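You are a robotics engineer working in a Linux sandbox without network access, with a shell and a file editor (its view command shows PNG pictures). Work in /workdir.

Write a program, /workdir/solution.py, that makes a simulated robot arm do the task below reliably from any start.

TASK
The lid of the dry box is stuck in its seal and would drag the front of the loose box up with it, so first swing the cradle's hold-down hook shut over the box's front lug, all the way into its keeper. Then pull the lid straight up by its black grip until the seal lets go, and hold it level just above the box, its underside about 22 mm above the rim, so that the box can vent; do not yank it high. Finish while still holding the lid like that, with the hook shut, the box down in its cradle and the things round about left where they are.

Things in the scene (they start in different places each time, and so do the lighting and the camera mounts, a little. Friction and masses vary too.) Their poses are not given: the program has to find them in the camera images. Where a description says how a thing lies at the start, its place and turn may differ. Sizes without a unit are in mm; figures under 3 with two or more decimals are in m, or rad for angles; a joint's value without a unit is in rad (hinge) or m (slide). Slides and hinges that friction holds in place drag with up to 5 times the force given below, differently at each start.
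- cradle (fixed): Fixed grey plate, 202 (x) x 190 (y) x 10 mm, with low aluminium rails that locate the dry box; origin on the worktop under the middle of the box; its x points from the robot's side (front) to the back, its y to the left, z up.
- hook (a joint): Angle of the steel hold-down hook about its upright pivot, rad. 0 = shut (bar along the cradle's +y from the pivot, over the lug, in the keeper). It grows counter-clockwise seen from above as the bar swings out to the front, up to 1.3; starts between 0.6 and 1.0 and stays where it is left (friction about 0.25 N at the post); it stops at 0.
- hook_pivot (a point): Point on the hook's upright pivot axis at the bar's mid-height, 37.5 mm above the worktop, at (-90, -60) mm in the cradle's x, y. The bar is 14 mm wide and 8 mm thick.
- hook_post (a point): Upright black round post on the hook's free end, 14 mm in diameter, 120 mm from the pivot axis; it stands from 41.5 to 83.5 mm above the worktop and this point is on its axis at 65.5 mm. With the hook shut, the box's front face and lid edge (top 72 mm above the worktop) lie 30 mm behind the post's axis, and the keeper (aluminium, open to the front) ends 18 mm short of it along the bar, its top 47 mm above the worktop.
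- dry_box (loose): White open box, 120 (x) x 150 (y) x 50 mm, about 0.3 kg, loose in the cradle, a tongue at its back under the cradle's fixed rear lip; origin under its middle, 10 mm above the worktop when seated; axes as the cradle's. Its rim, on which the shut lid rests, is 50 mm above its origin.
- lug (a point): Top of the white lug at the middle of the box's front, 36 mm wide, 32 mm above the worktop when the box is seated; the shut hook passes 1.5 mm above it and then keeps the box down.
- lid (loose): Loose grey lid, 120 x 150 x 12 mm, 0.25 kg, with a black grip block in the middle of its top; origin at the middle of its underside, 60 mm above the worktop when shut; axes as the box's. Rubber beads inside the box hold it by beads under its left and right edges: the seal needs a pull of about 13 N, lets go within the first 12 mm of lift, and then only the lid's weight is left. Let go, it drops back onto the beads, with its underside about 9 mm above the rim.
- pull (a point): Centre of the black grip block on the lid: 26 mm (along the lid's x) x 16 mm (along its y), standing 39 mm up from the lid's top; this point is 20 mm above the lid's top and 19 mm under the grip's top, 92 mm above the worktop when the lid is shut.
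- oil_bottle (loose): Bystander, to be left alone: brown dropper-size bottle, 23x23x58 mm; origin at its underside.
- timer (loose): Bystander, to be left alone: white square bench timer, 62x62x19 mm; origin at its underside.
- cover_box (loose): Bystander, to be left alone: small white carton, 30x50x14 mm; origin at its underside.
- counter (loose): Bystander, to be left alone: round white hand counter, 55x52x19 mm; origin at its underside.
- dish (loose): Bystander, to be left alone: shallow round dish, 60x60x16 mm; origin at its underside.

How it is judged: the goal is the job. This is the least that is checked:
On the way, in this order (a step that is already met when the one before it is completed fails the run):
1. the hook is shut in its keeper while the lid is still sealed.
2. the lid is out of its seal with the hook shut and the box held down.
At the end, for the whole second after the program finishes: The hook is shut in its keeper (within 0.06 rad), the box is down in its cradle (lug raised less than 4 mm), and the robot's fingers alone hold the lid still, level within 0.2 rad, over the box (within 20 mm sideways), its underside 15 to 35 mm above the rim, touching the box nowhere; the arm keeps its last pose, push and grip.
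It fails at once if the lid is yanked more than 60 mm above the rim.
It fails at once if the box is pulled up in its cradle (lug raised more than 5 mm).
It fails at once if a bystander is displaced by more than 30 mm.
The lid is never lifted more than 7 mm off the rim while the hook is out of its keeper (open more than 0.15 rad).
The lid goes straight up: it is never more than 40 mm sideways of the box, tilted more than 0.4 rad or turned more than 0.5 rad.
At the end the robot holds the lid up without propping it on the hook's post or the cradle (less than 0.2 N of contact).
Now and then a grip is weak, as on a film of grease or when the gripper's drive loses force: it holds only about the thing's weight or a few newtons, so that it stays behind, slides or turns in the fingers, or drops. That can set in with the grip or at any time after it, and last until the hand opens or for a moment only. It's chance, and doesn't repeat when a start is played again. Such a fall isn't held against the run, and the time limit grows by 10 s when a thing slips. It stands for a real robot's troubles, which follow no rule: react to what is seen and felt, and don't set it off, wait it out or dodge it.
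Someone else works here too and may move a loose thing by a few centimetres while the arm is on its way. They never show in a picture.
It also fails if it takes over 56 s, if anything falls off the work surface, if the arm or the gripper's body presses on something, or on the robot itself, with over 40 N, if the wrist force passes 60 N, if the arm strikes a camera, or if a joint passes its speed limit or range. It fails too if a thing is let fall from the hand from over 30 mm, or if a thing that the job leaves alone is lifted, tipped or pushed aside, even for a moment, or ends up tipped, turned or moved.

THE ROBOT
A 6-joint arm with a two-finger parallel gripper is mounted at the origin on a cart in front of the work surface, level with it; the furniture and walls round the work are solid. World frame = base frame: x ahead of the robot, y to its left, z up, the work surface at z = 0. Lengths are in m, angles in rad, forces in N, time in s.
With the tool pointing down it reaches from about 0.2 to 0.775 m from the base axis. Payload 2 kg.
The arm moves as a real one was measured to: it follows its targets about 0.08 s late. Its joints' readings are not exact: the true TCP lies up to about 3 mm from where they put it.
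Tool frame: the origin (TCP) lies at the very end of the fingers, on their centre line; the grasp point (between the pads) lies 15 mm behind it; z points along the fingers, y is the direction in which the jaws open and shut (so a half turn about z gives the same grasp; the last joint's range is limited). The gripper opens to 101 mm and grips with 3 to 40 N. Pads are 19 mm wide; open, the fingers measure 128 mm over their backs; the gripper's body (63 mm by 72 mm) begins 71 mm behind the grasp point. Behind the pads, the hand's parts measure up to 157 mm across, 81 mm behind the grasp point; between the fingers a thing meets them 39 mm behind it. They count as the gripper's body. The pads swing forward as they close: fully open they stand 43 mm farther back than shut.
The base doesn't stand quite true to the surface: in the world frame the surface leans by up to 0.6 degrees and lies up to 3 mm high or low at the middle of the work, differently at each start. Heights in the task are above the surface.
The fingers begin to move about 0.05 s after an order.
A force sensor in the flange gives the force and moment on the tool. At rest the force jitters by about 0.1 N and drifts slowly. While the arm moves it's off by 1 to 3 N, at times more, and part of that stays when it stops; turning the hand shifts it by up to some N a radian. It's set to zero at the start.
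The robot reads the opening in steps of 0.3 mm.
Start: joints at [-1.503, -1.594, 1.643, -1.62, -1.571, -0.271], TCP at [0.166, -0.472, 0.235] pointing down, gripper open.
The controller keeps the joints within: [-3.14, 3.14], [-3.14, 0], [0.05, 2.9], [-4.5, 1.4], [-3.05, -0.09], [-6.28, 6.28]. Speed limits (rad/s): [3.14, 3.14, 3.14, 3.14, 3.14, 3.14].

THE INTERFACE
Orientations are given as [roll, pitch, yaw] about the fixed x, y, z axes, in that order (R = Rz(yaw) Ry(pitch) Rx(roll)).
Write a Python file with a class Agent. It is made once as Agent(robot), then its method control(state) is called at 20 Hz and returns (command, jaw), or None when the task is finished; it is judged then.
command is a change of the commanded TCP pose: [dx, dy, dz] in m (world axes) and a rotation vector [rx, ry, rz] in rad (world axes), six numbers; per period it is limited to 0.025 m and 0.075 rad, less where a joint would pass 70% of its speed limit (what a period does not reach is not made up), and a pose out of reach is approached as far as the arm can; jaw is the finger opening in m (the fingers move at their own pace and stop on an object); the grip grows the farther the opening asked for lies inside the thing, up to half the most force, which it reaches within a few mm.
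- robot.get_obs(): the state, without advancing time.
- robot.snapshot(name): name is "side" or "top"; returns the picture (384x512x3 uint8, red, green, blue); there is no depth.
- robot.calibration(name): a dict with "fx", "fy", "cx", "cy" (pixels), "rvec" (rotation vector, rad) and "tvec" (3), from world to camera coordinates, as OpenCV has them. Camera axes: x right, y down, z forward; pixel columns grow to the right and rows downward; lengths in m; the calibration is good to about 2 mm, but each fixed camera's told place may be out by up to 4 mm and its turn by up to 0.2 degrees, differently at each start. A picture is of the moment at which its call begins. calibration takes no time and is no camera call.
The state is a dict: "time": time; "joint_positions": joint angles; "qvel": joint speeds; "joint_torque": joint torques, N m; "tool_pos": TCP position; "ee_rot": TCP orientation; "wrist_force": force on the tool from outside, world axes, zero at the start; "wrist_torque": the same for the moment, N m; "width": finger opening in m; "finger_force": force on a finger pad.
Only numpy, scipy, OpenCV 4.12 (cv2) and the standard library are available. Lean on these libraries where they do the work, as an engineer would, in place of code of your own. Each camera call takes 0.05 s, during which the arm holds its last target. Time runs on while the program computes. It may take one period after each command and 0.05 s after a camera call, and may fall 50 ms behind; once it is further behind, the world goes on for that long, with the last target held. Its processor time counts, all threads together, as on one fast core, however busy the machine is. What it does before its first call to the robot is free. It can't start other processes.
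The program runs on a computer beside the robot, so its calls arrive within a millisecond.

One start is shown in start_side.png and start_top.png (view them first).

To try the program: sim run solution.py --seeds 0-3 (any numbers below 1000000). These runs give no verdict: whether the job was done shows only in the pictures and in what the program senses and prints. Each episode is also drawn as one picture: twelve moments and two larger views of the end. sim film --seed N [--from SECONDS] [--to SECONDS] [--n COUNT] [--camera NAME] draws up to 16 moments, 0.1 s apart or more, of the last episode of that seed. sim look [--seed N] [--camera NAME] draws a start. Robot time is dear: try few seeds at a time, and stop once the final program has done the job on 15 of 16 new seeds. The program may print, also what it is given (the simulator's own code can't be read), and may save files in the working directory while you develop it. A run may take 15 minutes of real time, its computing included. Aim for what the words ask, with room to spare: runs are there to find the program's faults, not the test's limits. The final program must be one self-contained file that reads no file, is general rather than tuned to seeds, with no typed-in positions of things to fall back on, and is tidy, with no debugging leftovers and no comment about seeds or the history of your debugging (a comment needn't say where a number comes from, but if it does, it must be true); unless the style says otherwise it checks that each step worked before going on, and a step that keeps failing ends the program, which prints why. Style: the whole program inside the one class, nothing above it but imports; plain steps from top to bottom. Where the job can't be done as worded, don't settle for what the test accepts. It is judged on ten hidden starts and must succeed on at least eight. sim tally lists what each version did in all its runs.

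View /workdir/start_side.png

View /workdir/start_top.png

```bash
cd /workdir; ls -la; sim --help; sim run --help; sim look --help; sim film --help; nproc
```

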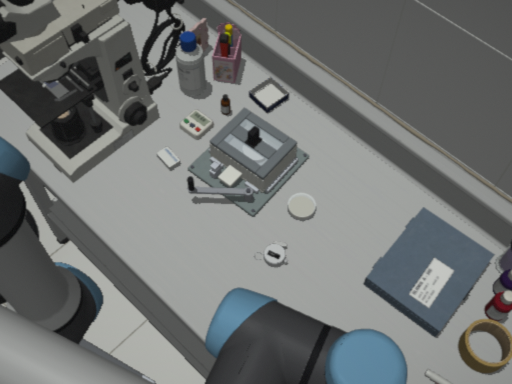

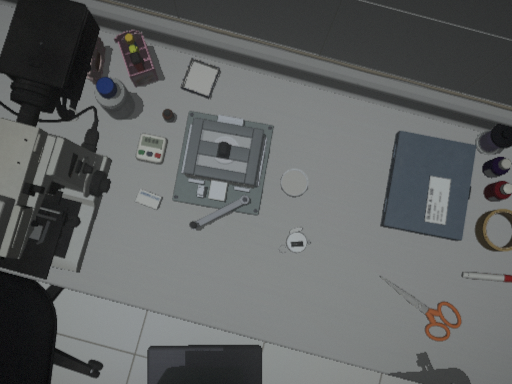

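```text
total 512
drwxr-xr-x  3 agent agent   4096 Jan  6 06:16 .
drwxr-xr-x 23 root  root    4096 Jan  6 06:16 ..
drwxr-xr-x  2 agent agent   4096 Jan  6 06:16 pics
-rw-r--r--  1 agent agent 244547 Jan  1  1970 start_side.png
-rw-r--r--  1 agent agent 264974 Jan  1  1970 start_top.png
usage: sim [-h] {run,look,film,tally} ...

positional arguments:
  {run,look,film,tally}

options:
  -h, --help            show this help message and exit
usage: sim run [-h] [--seeds SEEDS] [--film] program

positional arguments:
  program

options:
  -h, --help     show this help message and exit
  --seeds SEEDS
  --film
usage: sim look [-h] [--seed SEED] [--camera CAMERA]

options:
  -h, --help       show this help message and exit
  --seed SEED
  --camera CAMERA
usage: sim film [-h] [--seed SEED] [--from START] [--to STOP] [--n N]
                [--camera CAMERA]

options:
  -h, --help       show this help message and exit
  --seed SEED
  --from START
  --to STOP
  --n N
  --camera CAMERA
4
```

```bash
cd /workdir; mkdir -p data; cat > probe.py <<'E'
import numpy as np, cv2, pickle, os, time
class Agent:
    def __init__(s, robot):
        s.r=robot
    def control(s, st):
        d={n:(s.r.snapshot(n), s.r.calibration(n)) for n in ('top','side')}
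        d['top2']=s.r.snapshot('top')
        d['st']=st
        i=len([f for f in os.listdir('data') if f.endswith('.pkl')])
        pickle.dump(d,open('data/%03d_%d.pkl'%(i,os.getpid()),'wb'))
        print(i,st,d['top'][1],d['side'][1])
        return None
E
time sim run probe.py --seeds 0-1; ls data pics; sim look --seed 2; ls pics; which python python3; python3 -c "import cv2,scipy;print(cv2.__version__,scipy.__version__)"
```

```text
seed 0: ran (1.45 s)
  peaks (forces smoothed over 0.04 s; joint_speed as a share of its limit): {'wrist_N': 0.02, 'joint_speed': 0.0}
  printed:
    0 {'time': 0.0, 'joint_positions': array([-1.5033  , -1.5939  ,  1.6434  , -1.6203  , -1.5708  , -0.271308]), 'qvel': array([ 0.0004128 , -0.00051092, -0.00172211, -0.00059226, -0.00203931,
            0.00014527]), 'joint_torque': array([-5.31711811e-02, -2.13130265e+01, -2.25156020e+01, -2.45029411e+00,
           -6.11280985e-03,  1.72194113e-02]), 'tool_pos': array([ 0.16618215, -0.47156848,  0.23499387]), 'ee_rot': array([ 3.14158813e+00, -2.55445470e-06, -1.23199200e+00]), 'wrist_force': array([0., 0., 0.]), 'wrist_torque': array([-8.06386705e-05, -1.13461186e-03,  6.86338511e-04]), 'finger_force': 0.0, 'width': 0.10082} {'fx': 640.0409168473528, 'fy': 640.0409168473528, 'cx': 254.7089854581386, 'cy': 186.1671637884412, 'rvec': array([ 2.17567121, -2.16715837,  0.09798526]), 'tvec': array([-0.1100322 ,  0.59329657,  1.34414388])} {'fx': 635.9521353326666, 'fy': 635.9521353326666, 'cx': 257.01016721033227, 'cy': 184.653079958819, 'rvec': array([ 2.20790883, -1.42837882,  0.39304946]), 'tvec': array([-0.35965574,  0.43943412,  1.14515002])}
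seed 1: ran (1.45 s)
  peaks (forces smoothed over 0.04 s; joint_speed as a share of its limit): {'wrist_N': 0.03, 'joint_speed': 0.0}
  printed:
    1 {'time': 0.0, 'joint_positions': array([-1.5033  , -1.5939  ,  1.6434  , -1.6203  , -1.5708  , -0.271296]), 'qvel': array([-0.00052116,  0.00022655, -0.00141256, -0.0003208 ,  0.0014672 ,
            0.00121365]), 'joint_torque': array([  0.22989353, -21.60004545, -22.47889264,  -2.43472877,
             0.05615817,   0.04003015]), 'tool_pos': array([ 0.16618215, -0.47156848,  0.23499387]), 'ee_rot': array([ 3.14158813e+00, -2.55450898e-06, -1.23200400e+00]), 'wrist_force': array([0., 0., 0.]), 'wrist_torque': array([0.0131508 , 0.00876669, 0.00495536]), 'finger_force': 0.0, 'width': 0.10082} {'fx': 640.0409168473528, 'fy': 640.0409168473528, 'cx': 254.7089854581386, 'cy': 186.1671637884412, 'rvec': array([ 2.17311725, -2.21495801,  0.07577329]), 'tvec': array([-0.11699701,  0.56464579,  1.3557385 ])} {'fx': 635.9521353326666, 'fy': 635.9521353326666, 'cx': 257.01016721033227, 'cy': 184.653079958819, 'rvec': array([ 2.24676707, -1.44028675,  0.37910191]), 'tvec': array([-0.37078124,  0.43128281,  1.16714832])}
2 run
data:
000_912.pkl
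001_913.pkl

pics:
picture: /workdir/pics/look_1.png
look_1.png
/bin/python
/bin/python3
4.12.0 1.16.1

real	0m29.088s
user	0m0.041s
sys	0m0.000s
```

```bash
cd /workdir; sim run probe.py --seeds 2-11 | grep -v '^  ' ; cat > mont.py <<'E'
import pickle,glob,cv2,numpy as np
fs=sorted(glob.glob('data/*.pkl')); print(fs)
for n in ('top','side'):
    ims=[pickle.load(open(f,'rb'))[n][0][:,:,::-1] for f in fs[:12]]
    cv2.imwrite(f'pics/all_{n}.png',np.vstack([np.hstack(ims[i:i+4]) for i in (0,4,8)]))
E
python3 mont.py
```

View /workdir/pics/all_top.png

View /workdir/pics/all_side.png

```text
seed 2: ran (1.45 s)
seed 3: ran (1.45 s)
seed 4: ran (1.45 s)
seed 5: ran (1.45 s)
seed 6: ran (1.52 s, 0.07 s of it while the program computed)
seed 7: ran (1.45 s)
seed 8: ran (1.45 s)
seed 9: ran (1.45 s)
seed 10: ran (1.45 s)
seed 11: ran (1.45 s)
10 run
['data/000_912.pkl', 'data/001_913.pkl', 'data/002_966.pkl', 'data/003_967.pkl', 'data/004_972.pkl', 'data/005_970.pkl', 'data/006_1001.pkl', 'data/007_1004.pkl', 'data/008_1015.pkl', 'data/009_1012.pkl', 'data/010_1023.pkl', 'data/011_1036.pkl']
```

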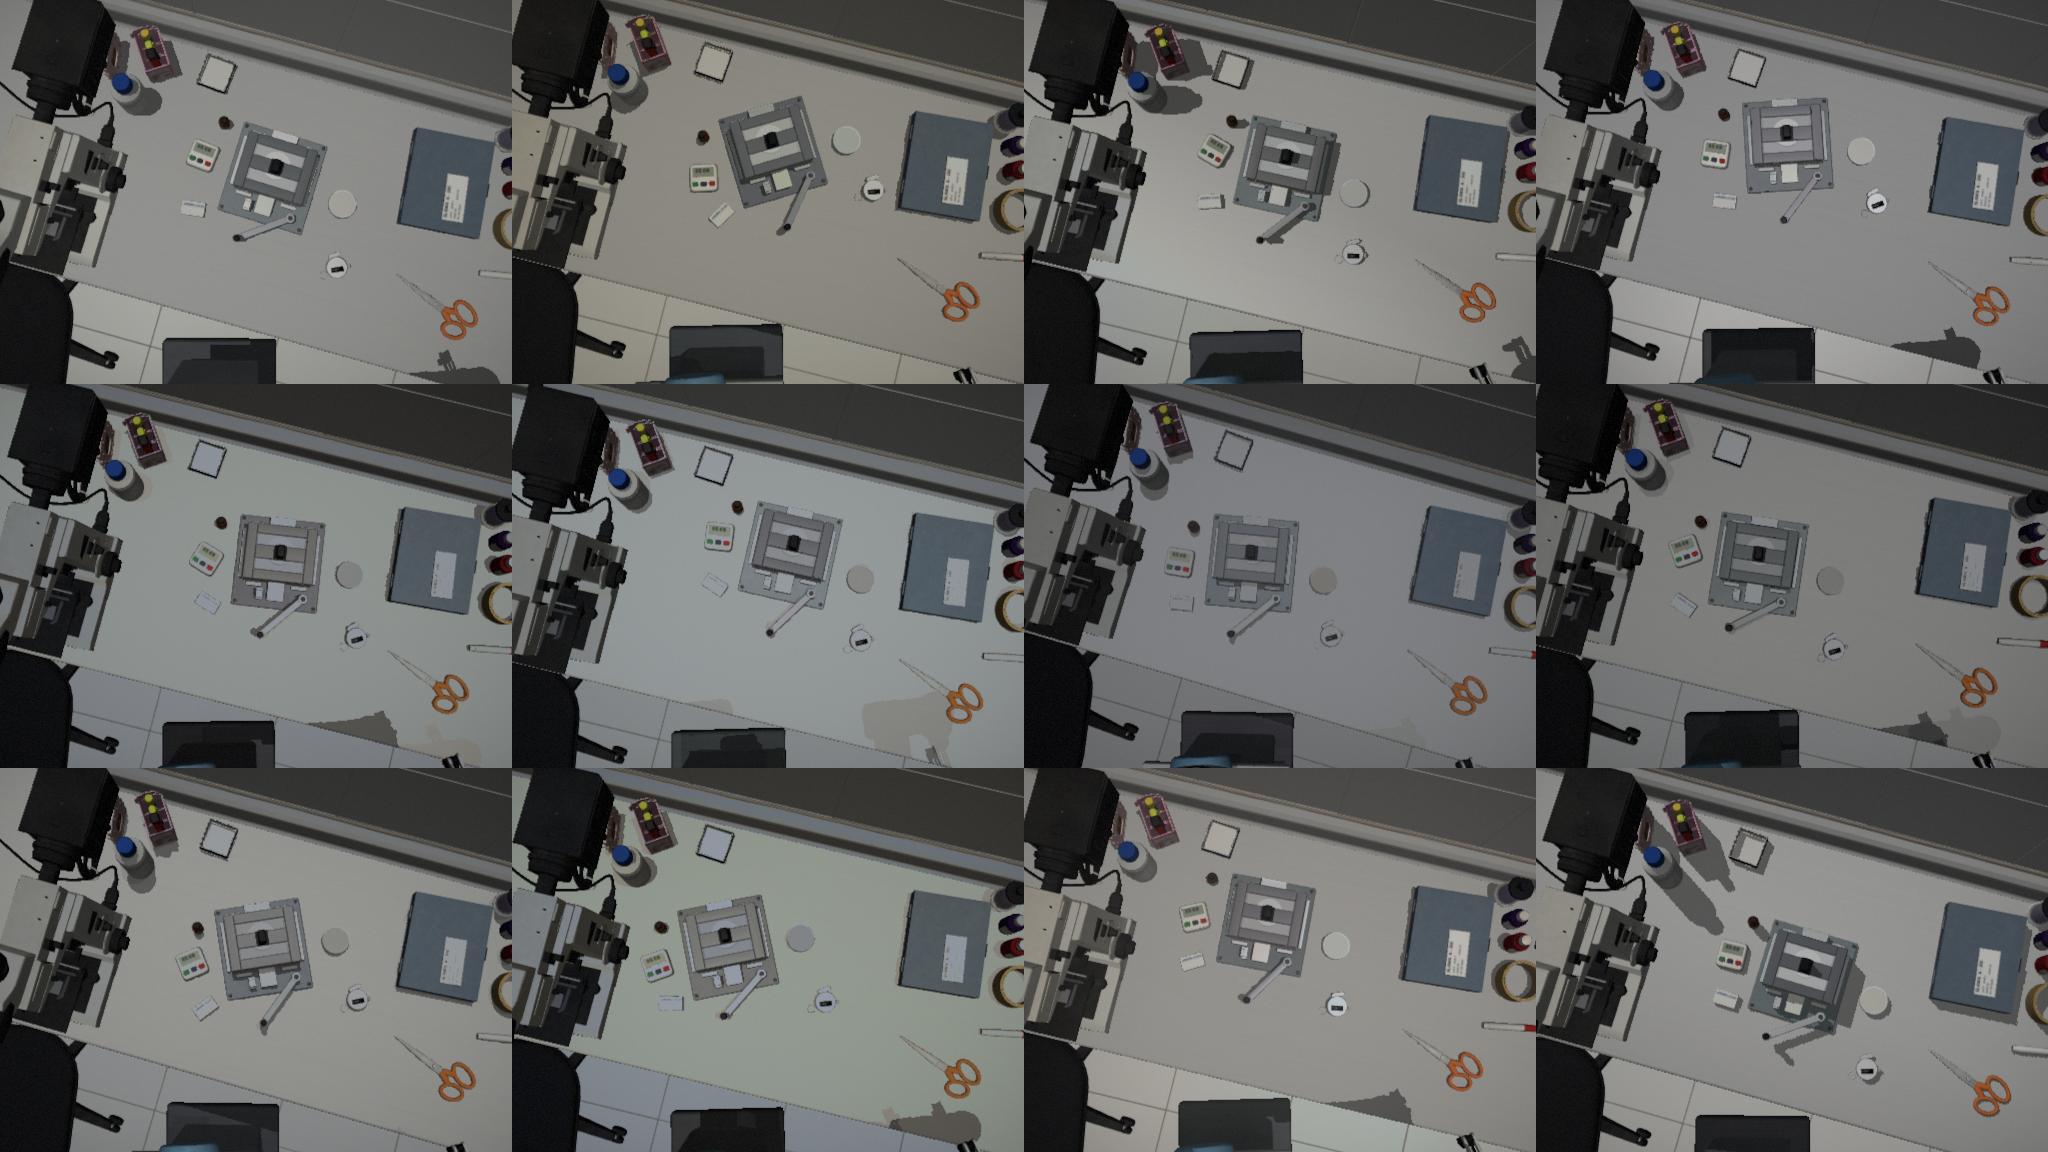

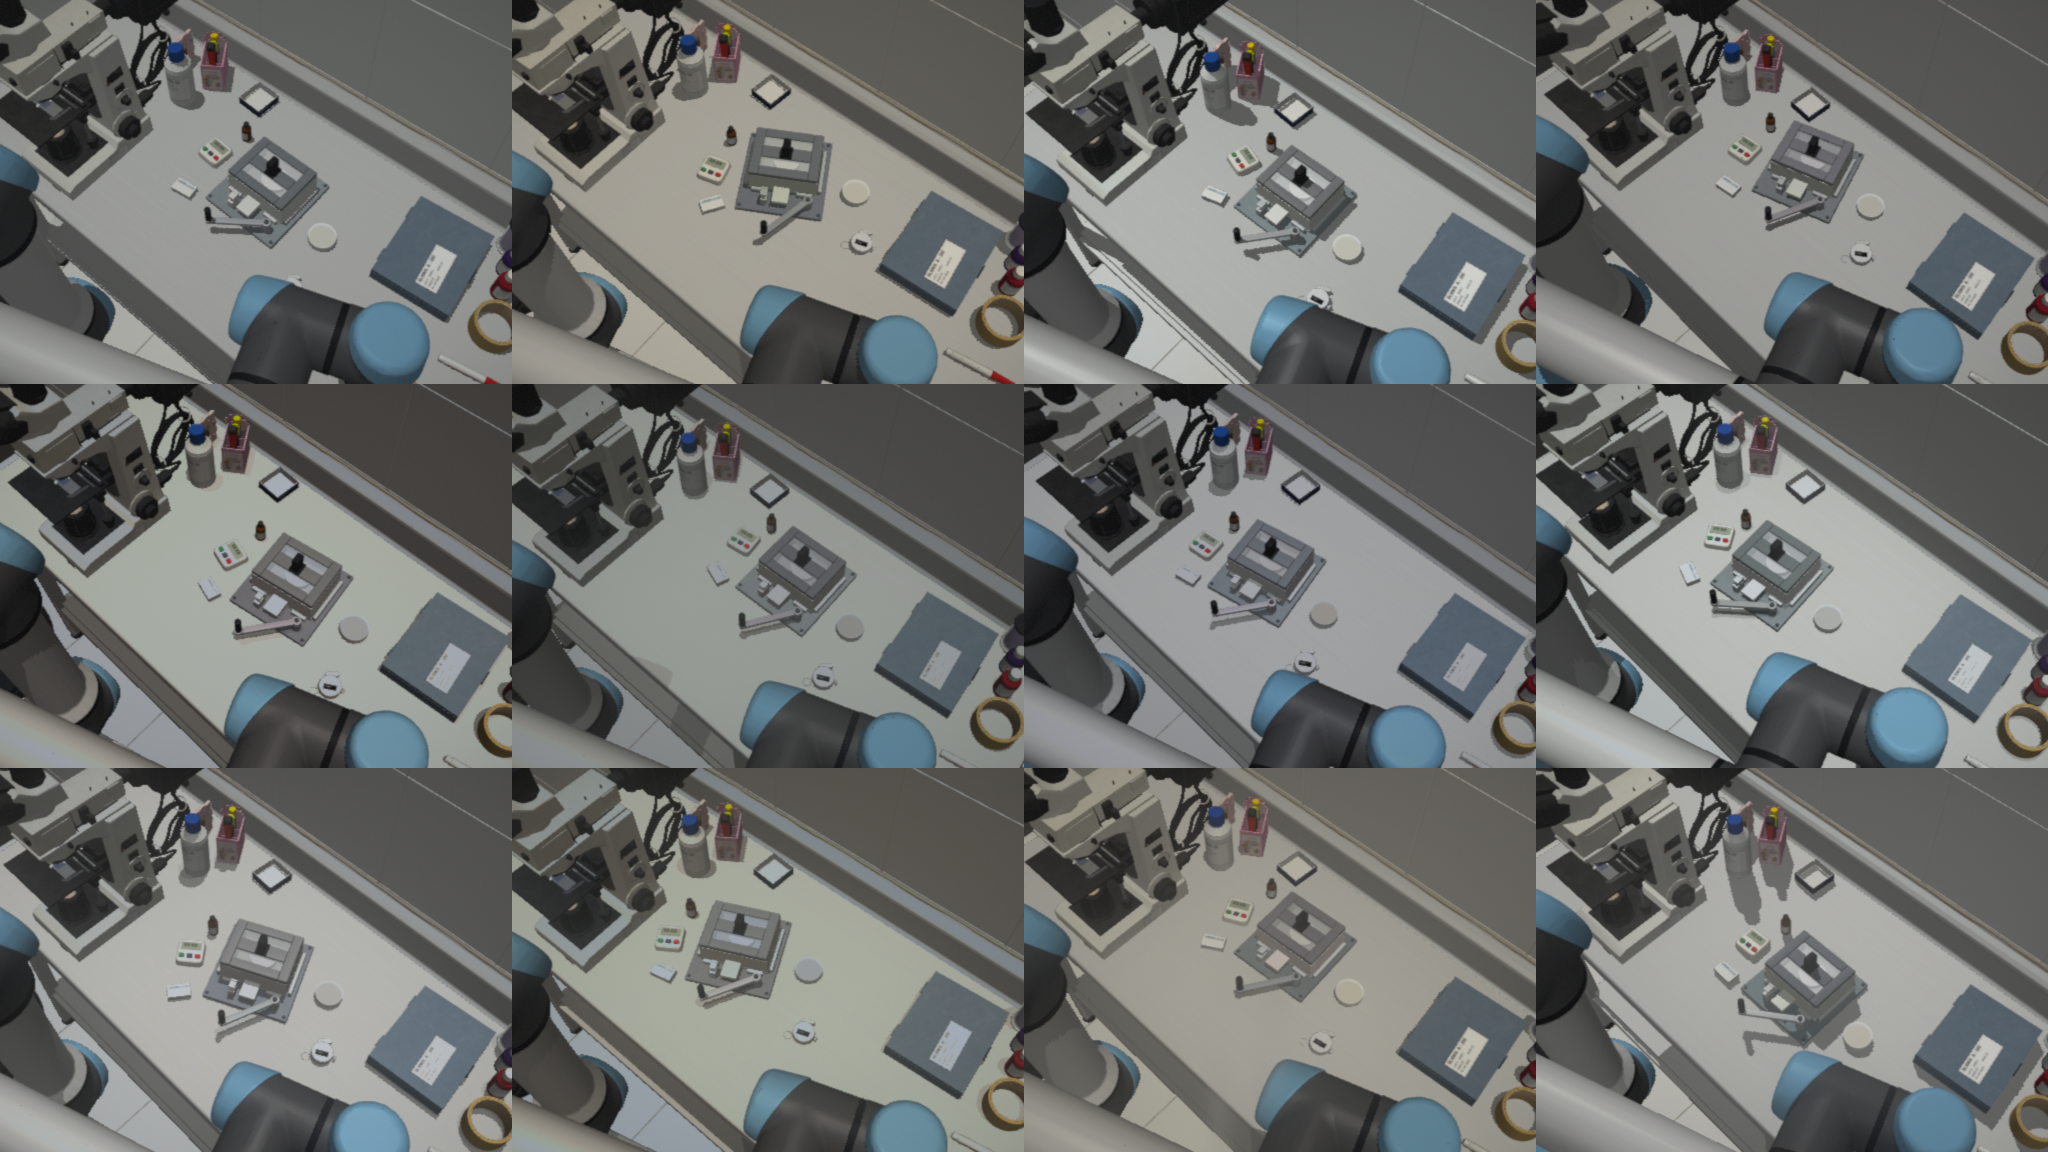

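```bash
cd /workdir; cat > lib.py <<'E'
import pickle,glob,cv2,numpy as np
fs=sorted(glob.glob('data/*.pkl'))
D=[pickle.load(open(f,'rb')) for f in fs]
def proj(c,P):
    R=cv2.Rodrigues(np.array(c['rvec']))[0]; q=np.asarray(P)@R.T+c['tvec']
    return np.stack([c['fx']*q[...,0]/q[...,2]+c['cx'],c['fy']*q[...,1]/q[...,2]+c['cy']],-1)
def back(c,uv,z):
    R=cv2.Rodrigues(np.array(c['rvec']))[0]; o=-R.T@c['tvec']
    d=R.T@np.array([(uv[0]-c['cx'])/c['fx'],(uv[1]-c['cy'])/c['fy'],1]); return o+d*(z-o[2])/d[2]
E
cat > z.py <<'E'
from lib import *
for n in ('top','side'):
    c=D[0][n][1];R=cv2.Rodrigues(np.array(c['rvec']))[0];print(-R.T@c['tvec'])
print(back(D[0]['top'][1],(276,167),.11), np.std(D[0]['top'][0].astype(float)-D[0]['top2']))
rows=[]
for i,ct,cs in ((0,(272,182),(265,188)),(3,(250,160),(270,175))):
    r=[]
    for n,c in (('top',ct),('side',cs)):
        im=D[i][n][0][c[1]-70:c[1]+70,c[0]-75:c[0]+75,::-1]
        r.append(cv2.resize(cv2.convertScaleAbs(im,alpha=1.4),None,fx=6,fy=6,interpolation=cv2.INTER_CUBIC))
    rows.append(np.hstack(r))
cv2.imwrite('pics/z.png',np.vstack(rows))
E
python3 z.py
```

View /workdir/pics/z.png

```text
[ 0.46494589 -0.11320977  1.39349904]
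[-0.06203057 -0.44707121  1.19586901]
[ 0.62500927 -0.15087953  0.11      ] 1.686990877066776
```

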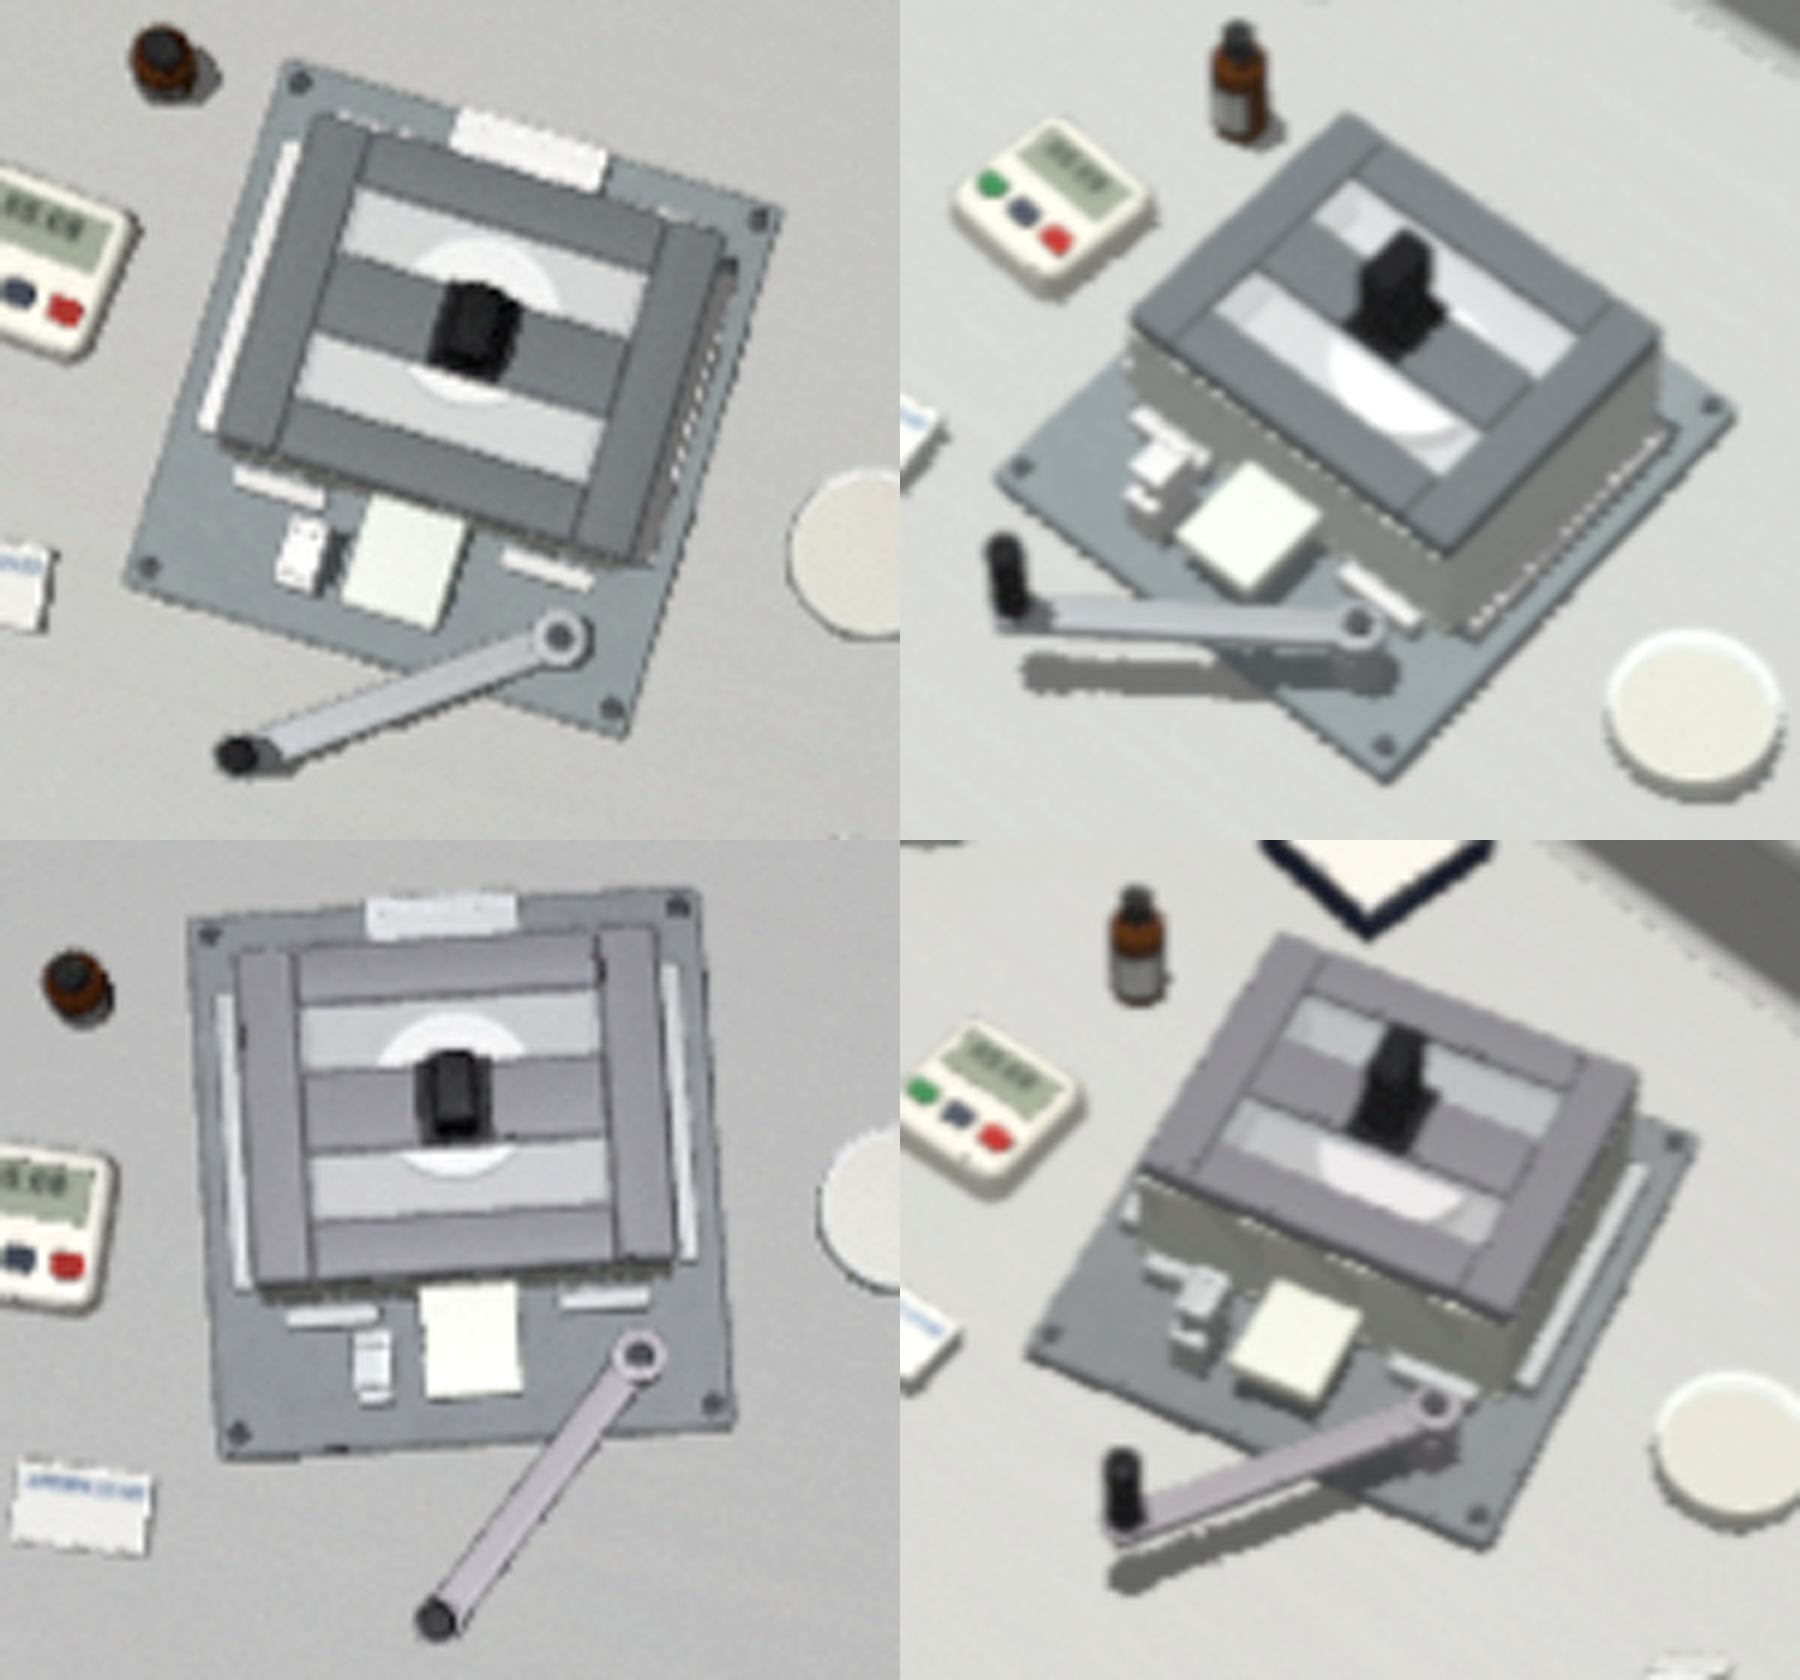

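```bash
cd /workdir; cat > m.py <<'E'
from lib import *
from scipy.optimize import minimize
def rect(im,c,pose,z,half=.13,res=.0005):
    g=np.arange(-half,half+1e-9,res); X,Y=np.meshgrid(-g,-g,indexing='ij')
    cs,sn=np.cos(pose[2]),np.sin(pose[2])
    P=np.stack([pose[0]+cs*X-sn*Y,pose[1]+sn*X+cs*Y,X*0+z],-1)
    uv=proj(c,P).astype('f4'); return cv2.remap(im,uv[...,0],uv[...,1],cv2.INTER_CUBIC)
def gray(im): return np.log(im.astype('f4').mean(2)+8)
def tmpl(yaw,res,half=.06):
    g=np.arange(-half,half+1e-9,res); X,Y=np.meshgrid(-g,-g,indexing='ij')
    cs,sn=np.cos(yaw),np.sin(yaw); x=cs*X+sn*Y;y=-sn*X+cs*Y
    t=np.zeros_like(x,'f4'); t[(abs(y)<.053)&(abs(x)>.014)&(abs(x)<.038)]=.5; t[(abs(x)<.013)&(abs(y)<.013)]=-1
    return t
poses=[]
for d in D:
  pp=[]
  for n in ('top','side'):
    im,c=d[n]; r=rect(gray(im),c,(.55,-.1,0),.072,.3,.002)
    best=max((cv2.minMaxLoc(cv2.matchTemplate(r,tmpl(a,.002),cv2.TM_CCOEFF_NORMED))[1::2]+(a,) for a in np.arange(-.8,.8,.03)))
    p=np.array([.55+.24-best[1][1]*.002,-.1+.24-best[1][0]*.002,best[2]])
    t=cv2.GaussianBlur(tmpl(0,.0005),(0,0),2)
    def f(q):
        r=rect(gray(im),c,p+q*[.001,.001,.02],.072,.06); m=np.ones_like(t,bool); m[60:180,80:160]=0
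        return -np.corrcoef(r[m],t[m])[0,1]
    o=minimize(f,np.zeros(3),method='Nelder-Mead',options=dict(initial_simplex=np.vstack([np.zeros(3),np.eye(3)]),xatol=.05))
    p=p+o.x*[.001,.001,.02]; pp.append(p); print(n,round(best[0],2),p.round(4),round(o.fun,2),end=' | ')
  print(((pp[0]-pp[1])*1000).round(1)); poses.append(pp)
np.save('data/poses.npy',poses)
rows=[]
for k,n in enumerate(('top','side')):
    row=[]
    for z in (.072,.032,.010):
        a=np.mean([rect(d[n][0],d[n][1],p[k],z,.13,.0004).astype(float) for d,p in zip(D,poses)],0)
        a=np.clip(a*1.5,0,255).astype('u1')[:,:,::-1].copy()
        for i in range(0,651,25):
            L=14 if (i-325)%125==0 else 6
            cv2.line(a,(i,0),(i,L),(0,0,255));cv2.line(a,(0,i),(L,i),(0,0,255))
        row.append(a)
    rows.append(np.hstack(row))
cv2.imwrite('pics/z.png',np.vstack(rows))
E
python3 m.py
```

View /workdir/pics/z.png

```text
top 0.85 [ 0.6286 -0.1506 -0.2932] -0.95 | side 0.72 [ 0.6213 -0.1466 -0.2919] -0.83 | [ 7.4 -4.  -1.3]
top 0.86 [ 0.653  -0.1381  0.2685] -0.92 | side 0.71 [ 0.6541 -0.1475  0.2645] -0.72 | [-1.1  9.3  4. ]
top 0.85 [ 0.6332 -0.1387 -0.247 ] -0.9 | side 0.71 [ 0.6325 -0.1318 -0.2455] -0.81 | [ 0.6 -6.9 -1.5]
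top 0.78 [ 0.6809 -0.1118  0.0511] -0.72 | side 0.62 [ 0.6787 -0.1131  0.0465] -0.55 | [2.2 1.3 4.6]
top 0.76 [ 0.6156 -0.1769 -0.1318] -0.66 | side 0.67 [ 0.6144 -0.1779 -0.136 ] -0.72 | [1.2 1.  4.2]
top 0.76 [ 0.6494 -0.186  -0.2539] -0.72 | side 0.65 [ 0.6507 -0.1873 -0.251 ] -0.74 | [-1.3  1.2 -2.9]
top 0.79 [ 0.6054 -0.0711 -0.0747] -0.69 | side 0.62 [ 0.6086 -0.066  -0.0782] -0.6 | [-3.2 -5.1  3.5]
top 0.82 [ 0.6003 -0.078  -0.1645] -0.77 | side 0.69 [ 0.597  -0.0742 -0.1652] -0.74 | [ 3.3 -3.8  0.7]
top 0.7 [ 0.6136 -0.119   0.1648] -0.46 | side 0.61 [ 0.6011 -0.1187  0.1673] -0.52 | [12.5 -0.4 -2.5]
top 0.7 [ 0.6234 -0.0427  0.173 ] -0.47 | side 0.64 [ 0.622  -0.0502  0.1706] -0.63 | [1.3 7.5 2.4]
top 0.83 [ 0.6597 -0.1194 -0.2122] -0.85 | side 0.65 [ 0.657  -0.1141 -0.2112] -0.74 | [ 2.7 -5.3 -1. ]
top 0.9 [ 0.5674 -0.1483 -0.2833] -0.94 | side 0.74 [ 0.5749 -0.1449 -0.2755] -0.88 | [-7.4 -3.4 -7.8]
```

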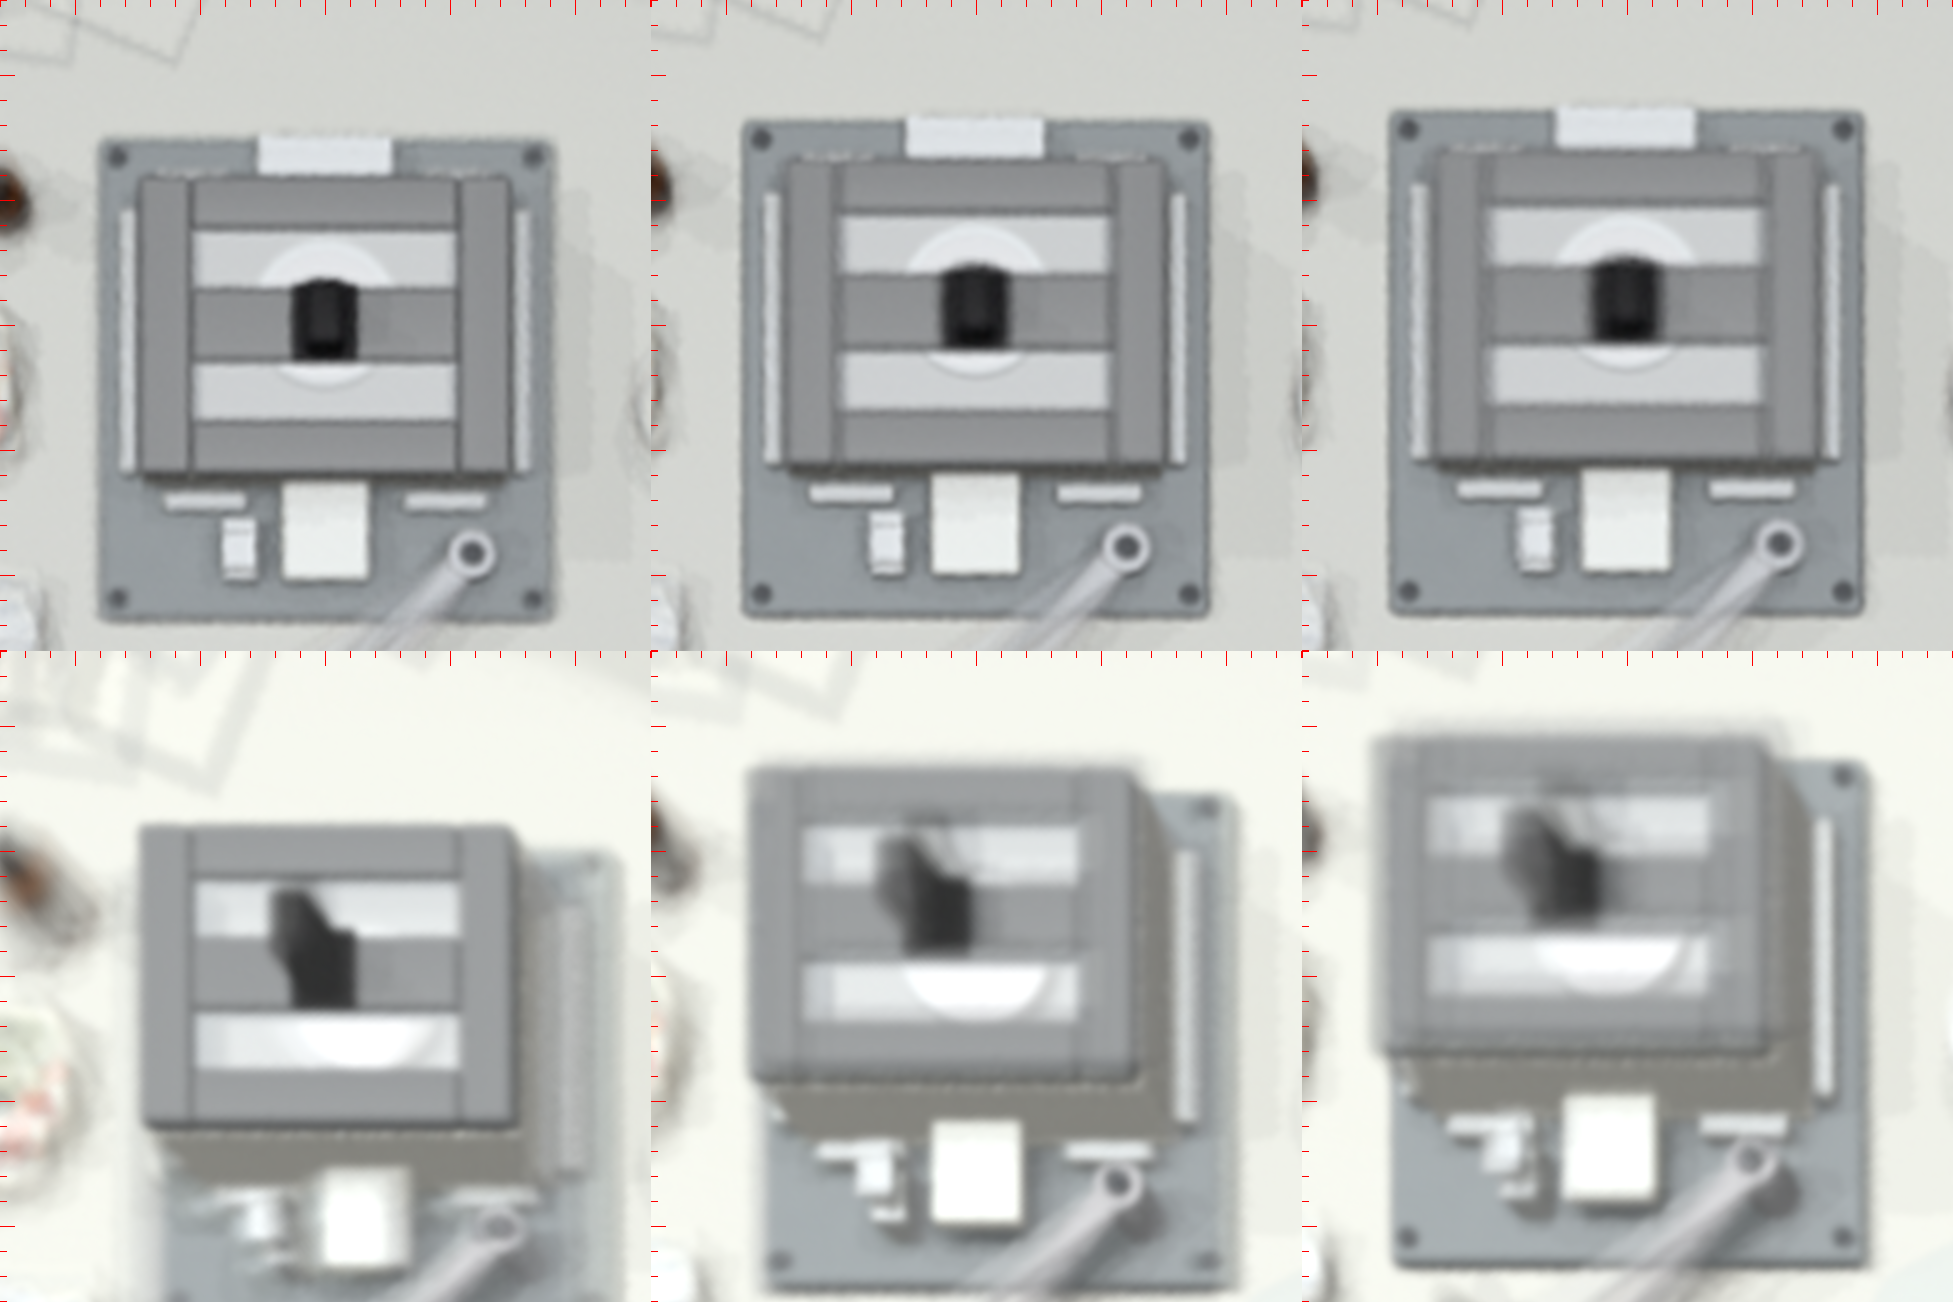

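```bash
cd /workdir; cat > solution.py <<'E'
import cv2
import numpy as np
from scipy.ndimage import map_coordinates
from scipy.optimize import minimize
from scipy.spatial.transform import Rotation


class Agent:
    """Pushes the hold-down hook shut, then pulls the lid out of its seal and holds it to vent.

    A pose is (x, y, yaw) of the cradle's frame in the world. Steps that move the arm are
    generators that yield one command per period.
    """

    DT = 0.05
    CAMERA_WEIGHTS = {"top": 0.6, "side": 0.4}

    # Geometry in the cradle's frame, m.
    LID_TOP = 0.072
    WINDOW_X = (0.015, 0.038)
    WINDOW_Y = 0.053
    GRIP_WIDTH = 0.016
    PIVOT = np.array([-0.090, -0.060])
    HOOK_LENGTH = 0.120
    POST_RADIUS = 0.007
    PAD_HALF_WIDTH = 0.0095

    # Heights of the fingertips, m.
    TRAVEL_Z = 0.150
    PUSH_Z = 0.062
    GRASP_Z = 0.085
    VENT_GAP = 0.022

    class Failure(Exception):
        pass

    def __init__(self, robot):
        cv2.setNumThreads(1)
        self.robot = robot
        self.state = robot.get_obs()
        self.pos = np.array(self.state["tool_pos"])
        self.yaw = self.state["ee_rot"][2]
        self.jaw = self.state["width"]
        self.steps = self.job()

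    def control(self, state):
        self.state = state
        try:
            return next(self.steps, None)
        except self.Failure as failure:
            print("Stopped:", failure)
            return None

    def job(self):
        views = {n: self.look(n) for n in self.CAMERA_WEIGHTS}
        self.seen = {n: self.find_box(v) for n, v in views.items()}
        pose = sum(w * self.seen[n] for n, w in self.CAMERA_WEIGHTS.items())
        angle = self.hook_angle(views)
        print(self.seen, angle)
        self.jaw = 0.0
        start = angle + 0.18
        self.flip = np.pi * np.round((self.yaw - pose[2] - start) / np.pi)
        p, yaw = self.push_pose(pose, start)
        yield from self.move([p[0], p[1], self.TRAVEL_Z], yaw, 0.25)
        self.mark('above')
        yield from self.move(p, yaw, 0.08)
        self.mark('down')
        for a in np.linspace(start, 0.12, 70):
            yield self.command(*self.push_pose(pose, a))
        yield from self.wait(0.4)
        self.mark('swung')
        zero = yield from self.mean_force()
        fwd = self.to_world([0, 0, pose[2]], [1, 0, 0])
        for a in np.arange(0.12, -0.12, -0.0035):
            yield self.command(*self.push_pose(pose, a))
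            if (zero - self.state["wrist_force"]) @ fwd > 5:
                break
        print('stop', a, (self.state['tool_pos'] - self.push_pose(pose, 0)[0]) @ fwd)
        pose[:2] += fwd[:2] * ((self.state['tool_pos'] - self.push_pose(pose, 0)[0]) @ fwd)
        self.mark('stop')
        yield from self.move(self.pos - 0.008 * fwd, self.yaw, 0.05)
        yield from self.move([*self.pos[:2], self.TRAVEL_Z], self.yaw, 0.15)
        self.mark('up')
        self.jaw = 0.044
        yield from self.move([*pose[:2], self.TRAVEL_Z], pose[2] + self.flip, 0.15)
        self.mark('overlid')
        yield from self.move([*pose[:2], self.GRASP_Z], self.yaw, 0.06)
        self.mark('around')
        zero = yield from self.mean_force()
        side = self.to_world([0, 0, pose[2]], [0, 1, 0])
        for _ in range(120):
            f = (self.state["wrist_force"] - zero) @ side
            if abs(f) > 1:
                yield self.command(self.pos + side * np.sign(f) * 0.0003, self.yaw)
            else:
                self.jaw -= 0.0006
                yield self.command(self.pos, self.yaw)
            if self.jaw < 0.008:
                break
        self.jaw = 0
        yield from self.wait(0.4)
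        self.mark('gripped')
        yield from self.move(self.pos + [0, 0, self.VENT_GAP], self.yaw, 0.012)
        yield from self.wait(0.4)
        self.mark('lifted')

    def mark(self, name):
        pass

    def push_pose(self, pose, angle):
        along = np.array([-np.sin(angle), np.cos(angle)])
        out = np.array([-np.cos(angle), -np.sin(angle)])
        xy = self.PIVOT + self.HOOK_LENGTH * along + (self.POST_RADIUS + self.PAD_HALF_WIDTH) * out
        return self.to_world(pose, [*xy, self.PUSH_Z]), pose[2] + angle + self.flip

    # ---- motion ----

    def command(self, pos, yaw):
        change = np.r_[pos - self.pos, 0.0, 0.0, yaw - self.yaw]
        self.pos, self.yaw = np.array(pos, float), yaw
        return change, self.jaw

    def wait(self, seconds):
        for _ in range(round(seconds / self.DT)):
            yield self.command(self.pos, self.yaw)

    def mean_force(self):
        readings = []
        for command in self.wait(0.2):
            yield command
            readings.append(self.state["wrist_force"])
        return np.mean(readings, axis=0)

    def move(self, pos, yaw, speed):
        pos0, yaw0 = self.pos, self.yaw
        seconds = max(np.linalg.norm(pos - pos0) / speed, abs(yaw - yaw0) / 0.7, 0.3)
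        for t in np.linspace(0, np.pi, int(seconds / self.DT) + 2)[1:]:
            share = (1 - np.cos(t)) / 2
            yield self.command(pos0 + share * (pos - pos0), yaw0 + share * (yaw - yaw0))
        yield from self.wait(0.2)

    # ---- vision ----

    @staticmethod
    def to_world(pose, points):
        return Rotation.from_euler("z", pose[2]).apply(points) + [pose[0], pose[1], 0.0]

    def look(self, name):
        """Takes a picture; returns a function giving its log brightness at world points."""
        image = np.log(self.robot.snapshot(name).mean(axis=2) + 8.0)
        cal = self.robot.calibration(name)
        turn = Rotation.from_rotvec(cal["rvec"]).as_matrix()

        def view(points):
            x, y, z = np.moveaxis(points @ turn.T + cal["tvec"], -1, 0)
            pixels = [cal["fy"] * y / z + cal["cy"], cal["fx"] * x / z + cal["cx"]]
            return map_coordinates(image, pixels, order=1, mode="nearest")

        return view

    def window_edges(self):
        """Pairs of points on the lid's top, just inside and just outside its light windows."""
        near, far = self.WINDOW_X
        points, inward = [], []
        for s in (-1, 1):
            for y in np.linspace(-0.05, 0.05, 41):
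                points += [(s * near, y), (s * far, y)]
                inward += [(s, 0), (-s, 0)]
            for x in np.linspace(near + 0.003, far - 0.003, 12):
                points += [(x, s * self.WINDOW_Y), (-x, s * self.WINDOW_Y)]
                inward += [(0, -s), (0, -s)]
        points = np.c_[points, np.full(len(points), self.LID_TOP)]
        step = 0.002 * np.c_[inward, np.zeros(len(points))]
        return points + step, points - step

    def find_box(self, view):
        cell = 0.0025
        xs, ys = np.arange(0.3, 0.87, cell), np.arange(-0.45, 0.3, cell)
        plane = np.stack(np.meshgrid(xs, ys, [self.LID_TOP], indexing="ij"), -1)[:, :, 0]
        picture = view(plane).astype(np.float32)
        half = 22
        u, v = np.mgrid[-half:half + 1, -half:half + 1] * cell
        best = (-1.0, None)
        for yaw in np.arange(-0.8, 0.81, 0.05):
            x = abs(u * np.cos(yaw) + v * np.sin(yaw))
            y = abs(v * np.cos(yaw) - u * np.sin(yaw))
            windows = (x > self.WINDOW_X[0]) & (x < self.WINDOW_X[1]) & (y < self.WINDOW_Y)
            template = np.float32(0.5 * windows - (np.maximum(x, y) < 0.014))
            _, match, _, (j, i) = cv2.minMaxLoc(cv2.matchTemplate(picture, template, cv2.TM_CCOEFF_NORMED))
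            if match > best[0]:
                best = (match, np.array([xs[i + half], ys[j + half], yaw]))
        match, rough = best
        inside, outside = self.window_edges()
        unit = np.array([0.002, 0.002, 0.03])

        def cost(q):
            pose = rough + q * unit
            return -np.tanh(3 * (view(self.to_world(pose, inside)) - view(self.to_world(pose, outside)))).mean()

        fit = minimize(cost, np.zeros(3), method="Nelder-Mead",
                       options={"initial_simplex": np.eye(4, 3), "xatol": 0.03, "fatol": 1e-3})
        print('match', match, fit.fun)
        return rough + fit.x * unit

    def hook_angle(self, views):
        angles = np.arange(-0.15, 1.4, 0.005)
        xy = self.PIVOT + self.HOOK_LENGTH * np.c_[-np.sin(angles), np.cos(angles)]
        ring = [(0.0, 0.0)] + [(0.004 * np.cos(a), 0.004 * np.sin(a)) for a in np.arange(6) * np.pi / 3]
        post = np.array([(x, y, z) for x, y in ring for z in np.linspace(0.046, 0.080, 6)])
        points = (np.c_[xy, np.zeros(len(xy))][:, None] + post).reshape(-1, 3)
        light = sum(view(self.to_world(self.seen[n], points)).reshape(len(angles), -1).mean(axis=1)
                    for n, view in views.items()) / len(views)
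        print('post', np.median(light) - light.min())
        return angles[light.argmin()]
E
cat > wrap.txt <<'E'

import pickle, os
_A = Agent
class Agent(_A):
    def __init__(s, robot):
        s.log=[]; s.marks=[]; s.pics=[]
        class R:
            get_obs=staticmethod(robot.get_obs); calibration=staticmethod(robot.calibration)
            @staticmethod
            def snapshot(n):
                im=robot.snapshot(n); s.pics.append((s.state['time'],n,im,robot.calibration(n))); return im
        super().__init__(R)
    def mark(s,name):
        s.marks.append((name,s.state['time']))
        if name in('up','overlid','around','gripped','lifted','swung'):
            s.robot.snapshot('side'); s.robot.snapshot('top')
    def control(s,st):
        r=super().control(st)
        s.log.append(dict(st,cmd=s.pos.copy(),jaw=s.jaw,yaw=s.yaw))
        if r is None:
            fn='runs/%d.pkl'%os.getpid(); print(fn)
            pickle.dump(dict(log=s.log,marks=s.marks,pics=s.pics,seen=getattr(s,'seen',None)),open(fn,'wb'))
        return r
E
cat > vt.py <<'E'
from lib import *
import solution,time
for d in D:
    class R:
        snapshot=staticmethod(lambda n:d[n][0]); calibration=staticmethod(lambda n:d[n][1]); get_obs=staticmethod(lambda:d['st'])
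    a=solution.Agent(R); t=time.time()
    v={n:a.look(n) for n in('top','side')}; a.seen={n:a.find_box(v[n]) for n in v}
    print(a.seen, [a.hook_angle({n:v[n]}) for n in v],time.time()-t)
E
python3 vt.py; mkdir -p runs; cat solution.py wrap.txt > dev.py
```

```text
match 0.9135256409645081 -0.900405762875247
match 0.7601203322410583 -0.7810660787449406
post 1.4386823661328156
post 1.293360540665887
{'top': array([ 0.62928999, -0.15021576, -0.29201799]), 'side': array([ 0.62058931, -0.14912411, -0.2959519 ])} [np.float64(0.6550000000000007), np.float64(0.6300000000000007)] 0.2449359893798828
match 0.9014782309532166 -0.8932352527172359
match 0.7430396676063538 -0.7104765759383836
post 1.6099514499140613
post 1.2083707835948454
{'top': array([ 0.65326   , -0.13807441,  0.26785852]), 'side': array([ 0.65454846, -0.14709492,  0.2645042 ])} [np.float64(0.8500000000000009), np.float64(0.8550000000000008)] 0.14542269706726074
match 0.8894267082214355 -0.8968856314143108
match 0.7546693682670593 -0.7923132417886343
post 1.575630715400826
post 1.3205109555495564
{'top': array([ 0.63368012, -0.1376617 , -0.2471072 ]), 'side': array([ 0.63207286, -0.13348429, -0.24991869])} [np.float64(0.8800000000000009), np.float64(0.885000000000001)] 0.11855411529541016
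match 0.8254443407058716 -0.7390261304231946
match 0.652741014957428 -0.5341500048469234
post 0.9375017671110433
post 1.1838766219618826
{'top': array([ 0.68071385, -0.11155483,  0.04913898]), 'side': array([ 0.67933787, -0.11277348,  0.04847922])} [np.float64(0.8550000000000008), np.float64(0.8750000000000008)] 0.11139869689941406
match 0.8213872909545898 -0.6765150807915995
match 0.7187772393226624 -0.686467495916962
post 1.1396666172592673
post 1.2395526030935842
{'top': array([ 0.6151559 , -0.17728176, -0.1325566 ]), 'side': array([ 0.61419501, -0.17769049, -0.13054466])} [np.float64(0.7850000000000008), np.float64(0.7950000000000008)] 0.11755871772766113
match 0.8268436193466187 -0.7237132787239252
match 0.7143855094909668 -0.5921138981337168
post 1.3897373265321997
post 0.761488998236465
{'top': array([ 0.64938194, -0.18593399, -0.25430775]), 'side': array([ 0.65102796, -0.18831348, -0.25465911])} [np.float64(0.970000000000001), np.float64(0.980000000000001)] 0.11821174621582031
match 0.8632093071937561 -0.6333984318410991
match 0.6790980100631714 -0.585262883176872
post 1.03096097342145
post 1.3631864217870016
{'top': array([ 0.60557851, -0.07041989, -0.07337087]), 'side': array([ 0.60847596, -0.06768254, -0.0796562 ])} [np.float64(0.7650000000000008), np.float64(0.7600000000000008)] 0.11441588401794434
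match 0.8669442534446716 -0.7922262531144918
match 0.7459510564804077 -0.6906719800156598
post 1.3624932190096963
post 1.3881867716244671
{'top': array([ 0.60039284, -0.0776566 , -0.16315967]), 'side': array([ 0.59673195, -0.07681175, -0.16751764])} [np.float64(0.5950000000000006), np.float64(0.6000000000000006)] 0.11727285385131836
match 0.7650188207626343 -0.5651485209441253
match 0.6614415645599365 -0.46574720723746954
post 1.3655406367727458
post 0.7066304201931377
{'top': array([ 0.61423002, -0.11925227,  0.16560106]), 'side': array([ 0.60244289, -0.1177345 ,  0.16817732])} [np.float64(0.7950000000000008), np.float64(0.7900000000000008)] 0.11164355278015137
match 0.7541359663009644 -0.5449516236319015
match 0.6914663910865784 -0.4859808320580203
post 1.2709843890870918
post 0.6086626546698124
{'top': array([ 0.62290563, -0.04234149,  0.17221645]), 'side': array([ 0.62247024, -0.04954469,  0.16762126])} [np.float64(0.6550000000000007), np.float64(0.6500000000000007)] 0.11067628860473633
match 0.8900695443153381 -0.725875014725411
match 0.7008405327796936 -0.5138417988459423
post 0.9758746702813896
post 0.4629179091650606
{'top': array([ 0.66005532, -0.11939356, -0.21356839]), 'side': array([ 0.6570749 , -0.11637751, -0.21505742])} [np.float64(0.9300000000000009), np.float64(0.9350000000000008)] 0.11725211143493652
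match 0.9243571162223816 -0.9435257130525436
match 0.7792835235595703 -0.7816513188512253
post 1.5594574929263376
post 0.5679759638845061
{'top': array([ 0.56805021, -0.14763739, -0.28413482]), 'side': array([ 0.57529327, -0.14563019, -0.27822332])} [np.float64(0.6300000000000007), np.float64(0.6250000000000007)] 0.11446976661682129
```

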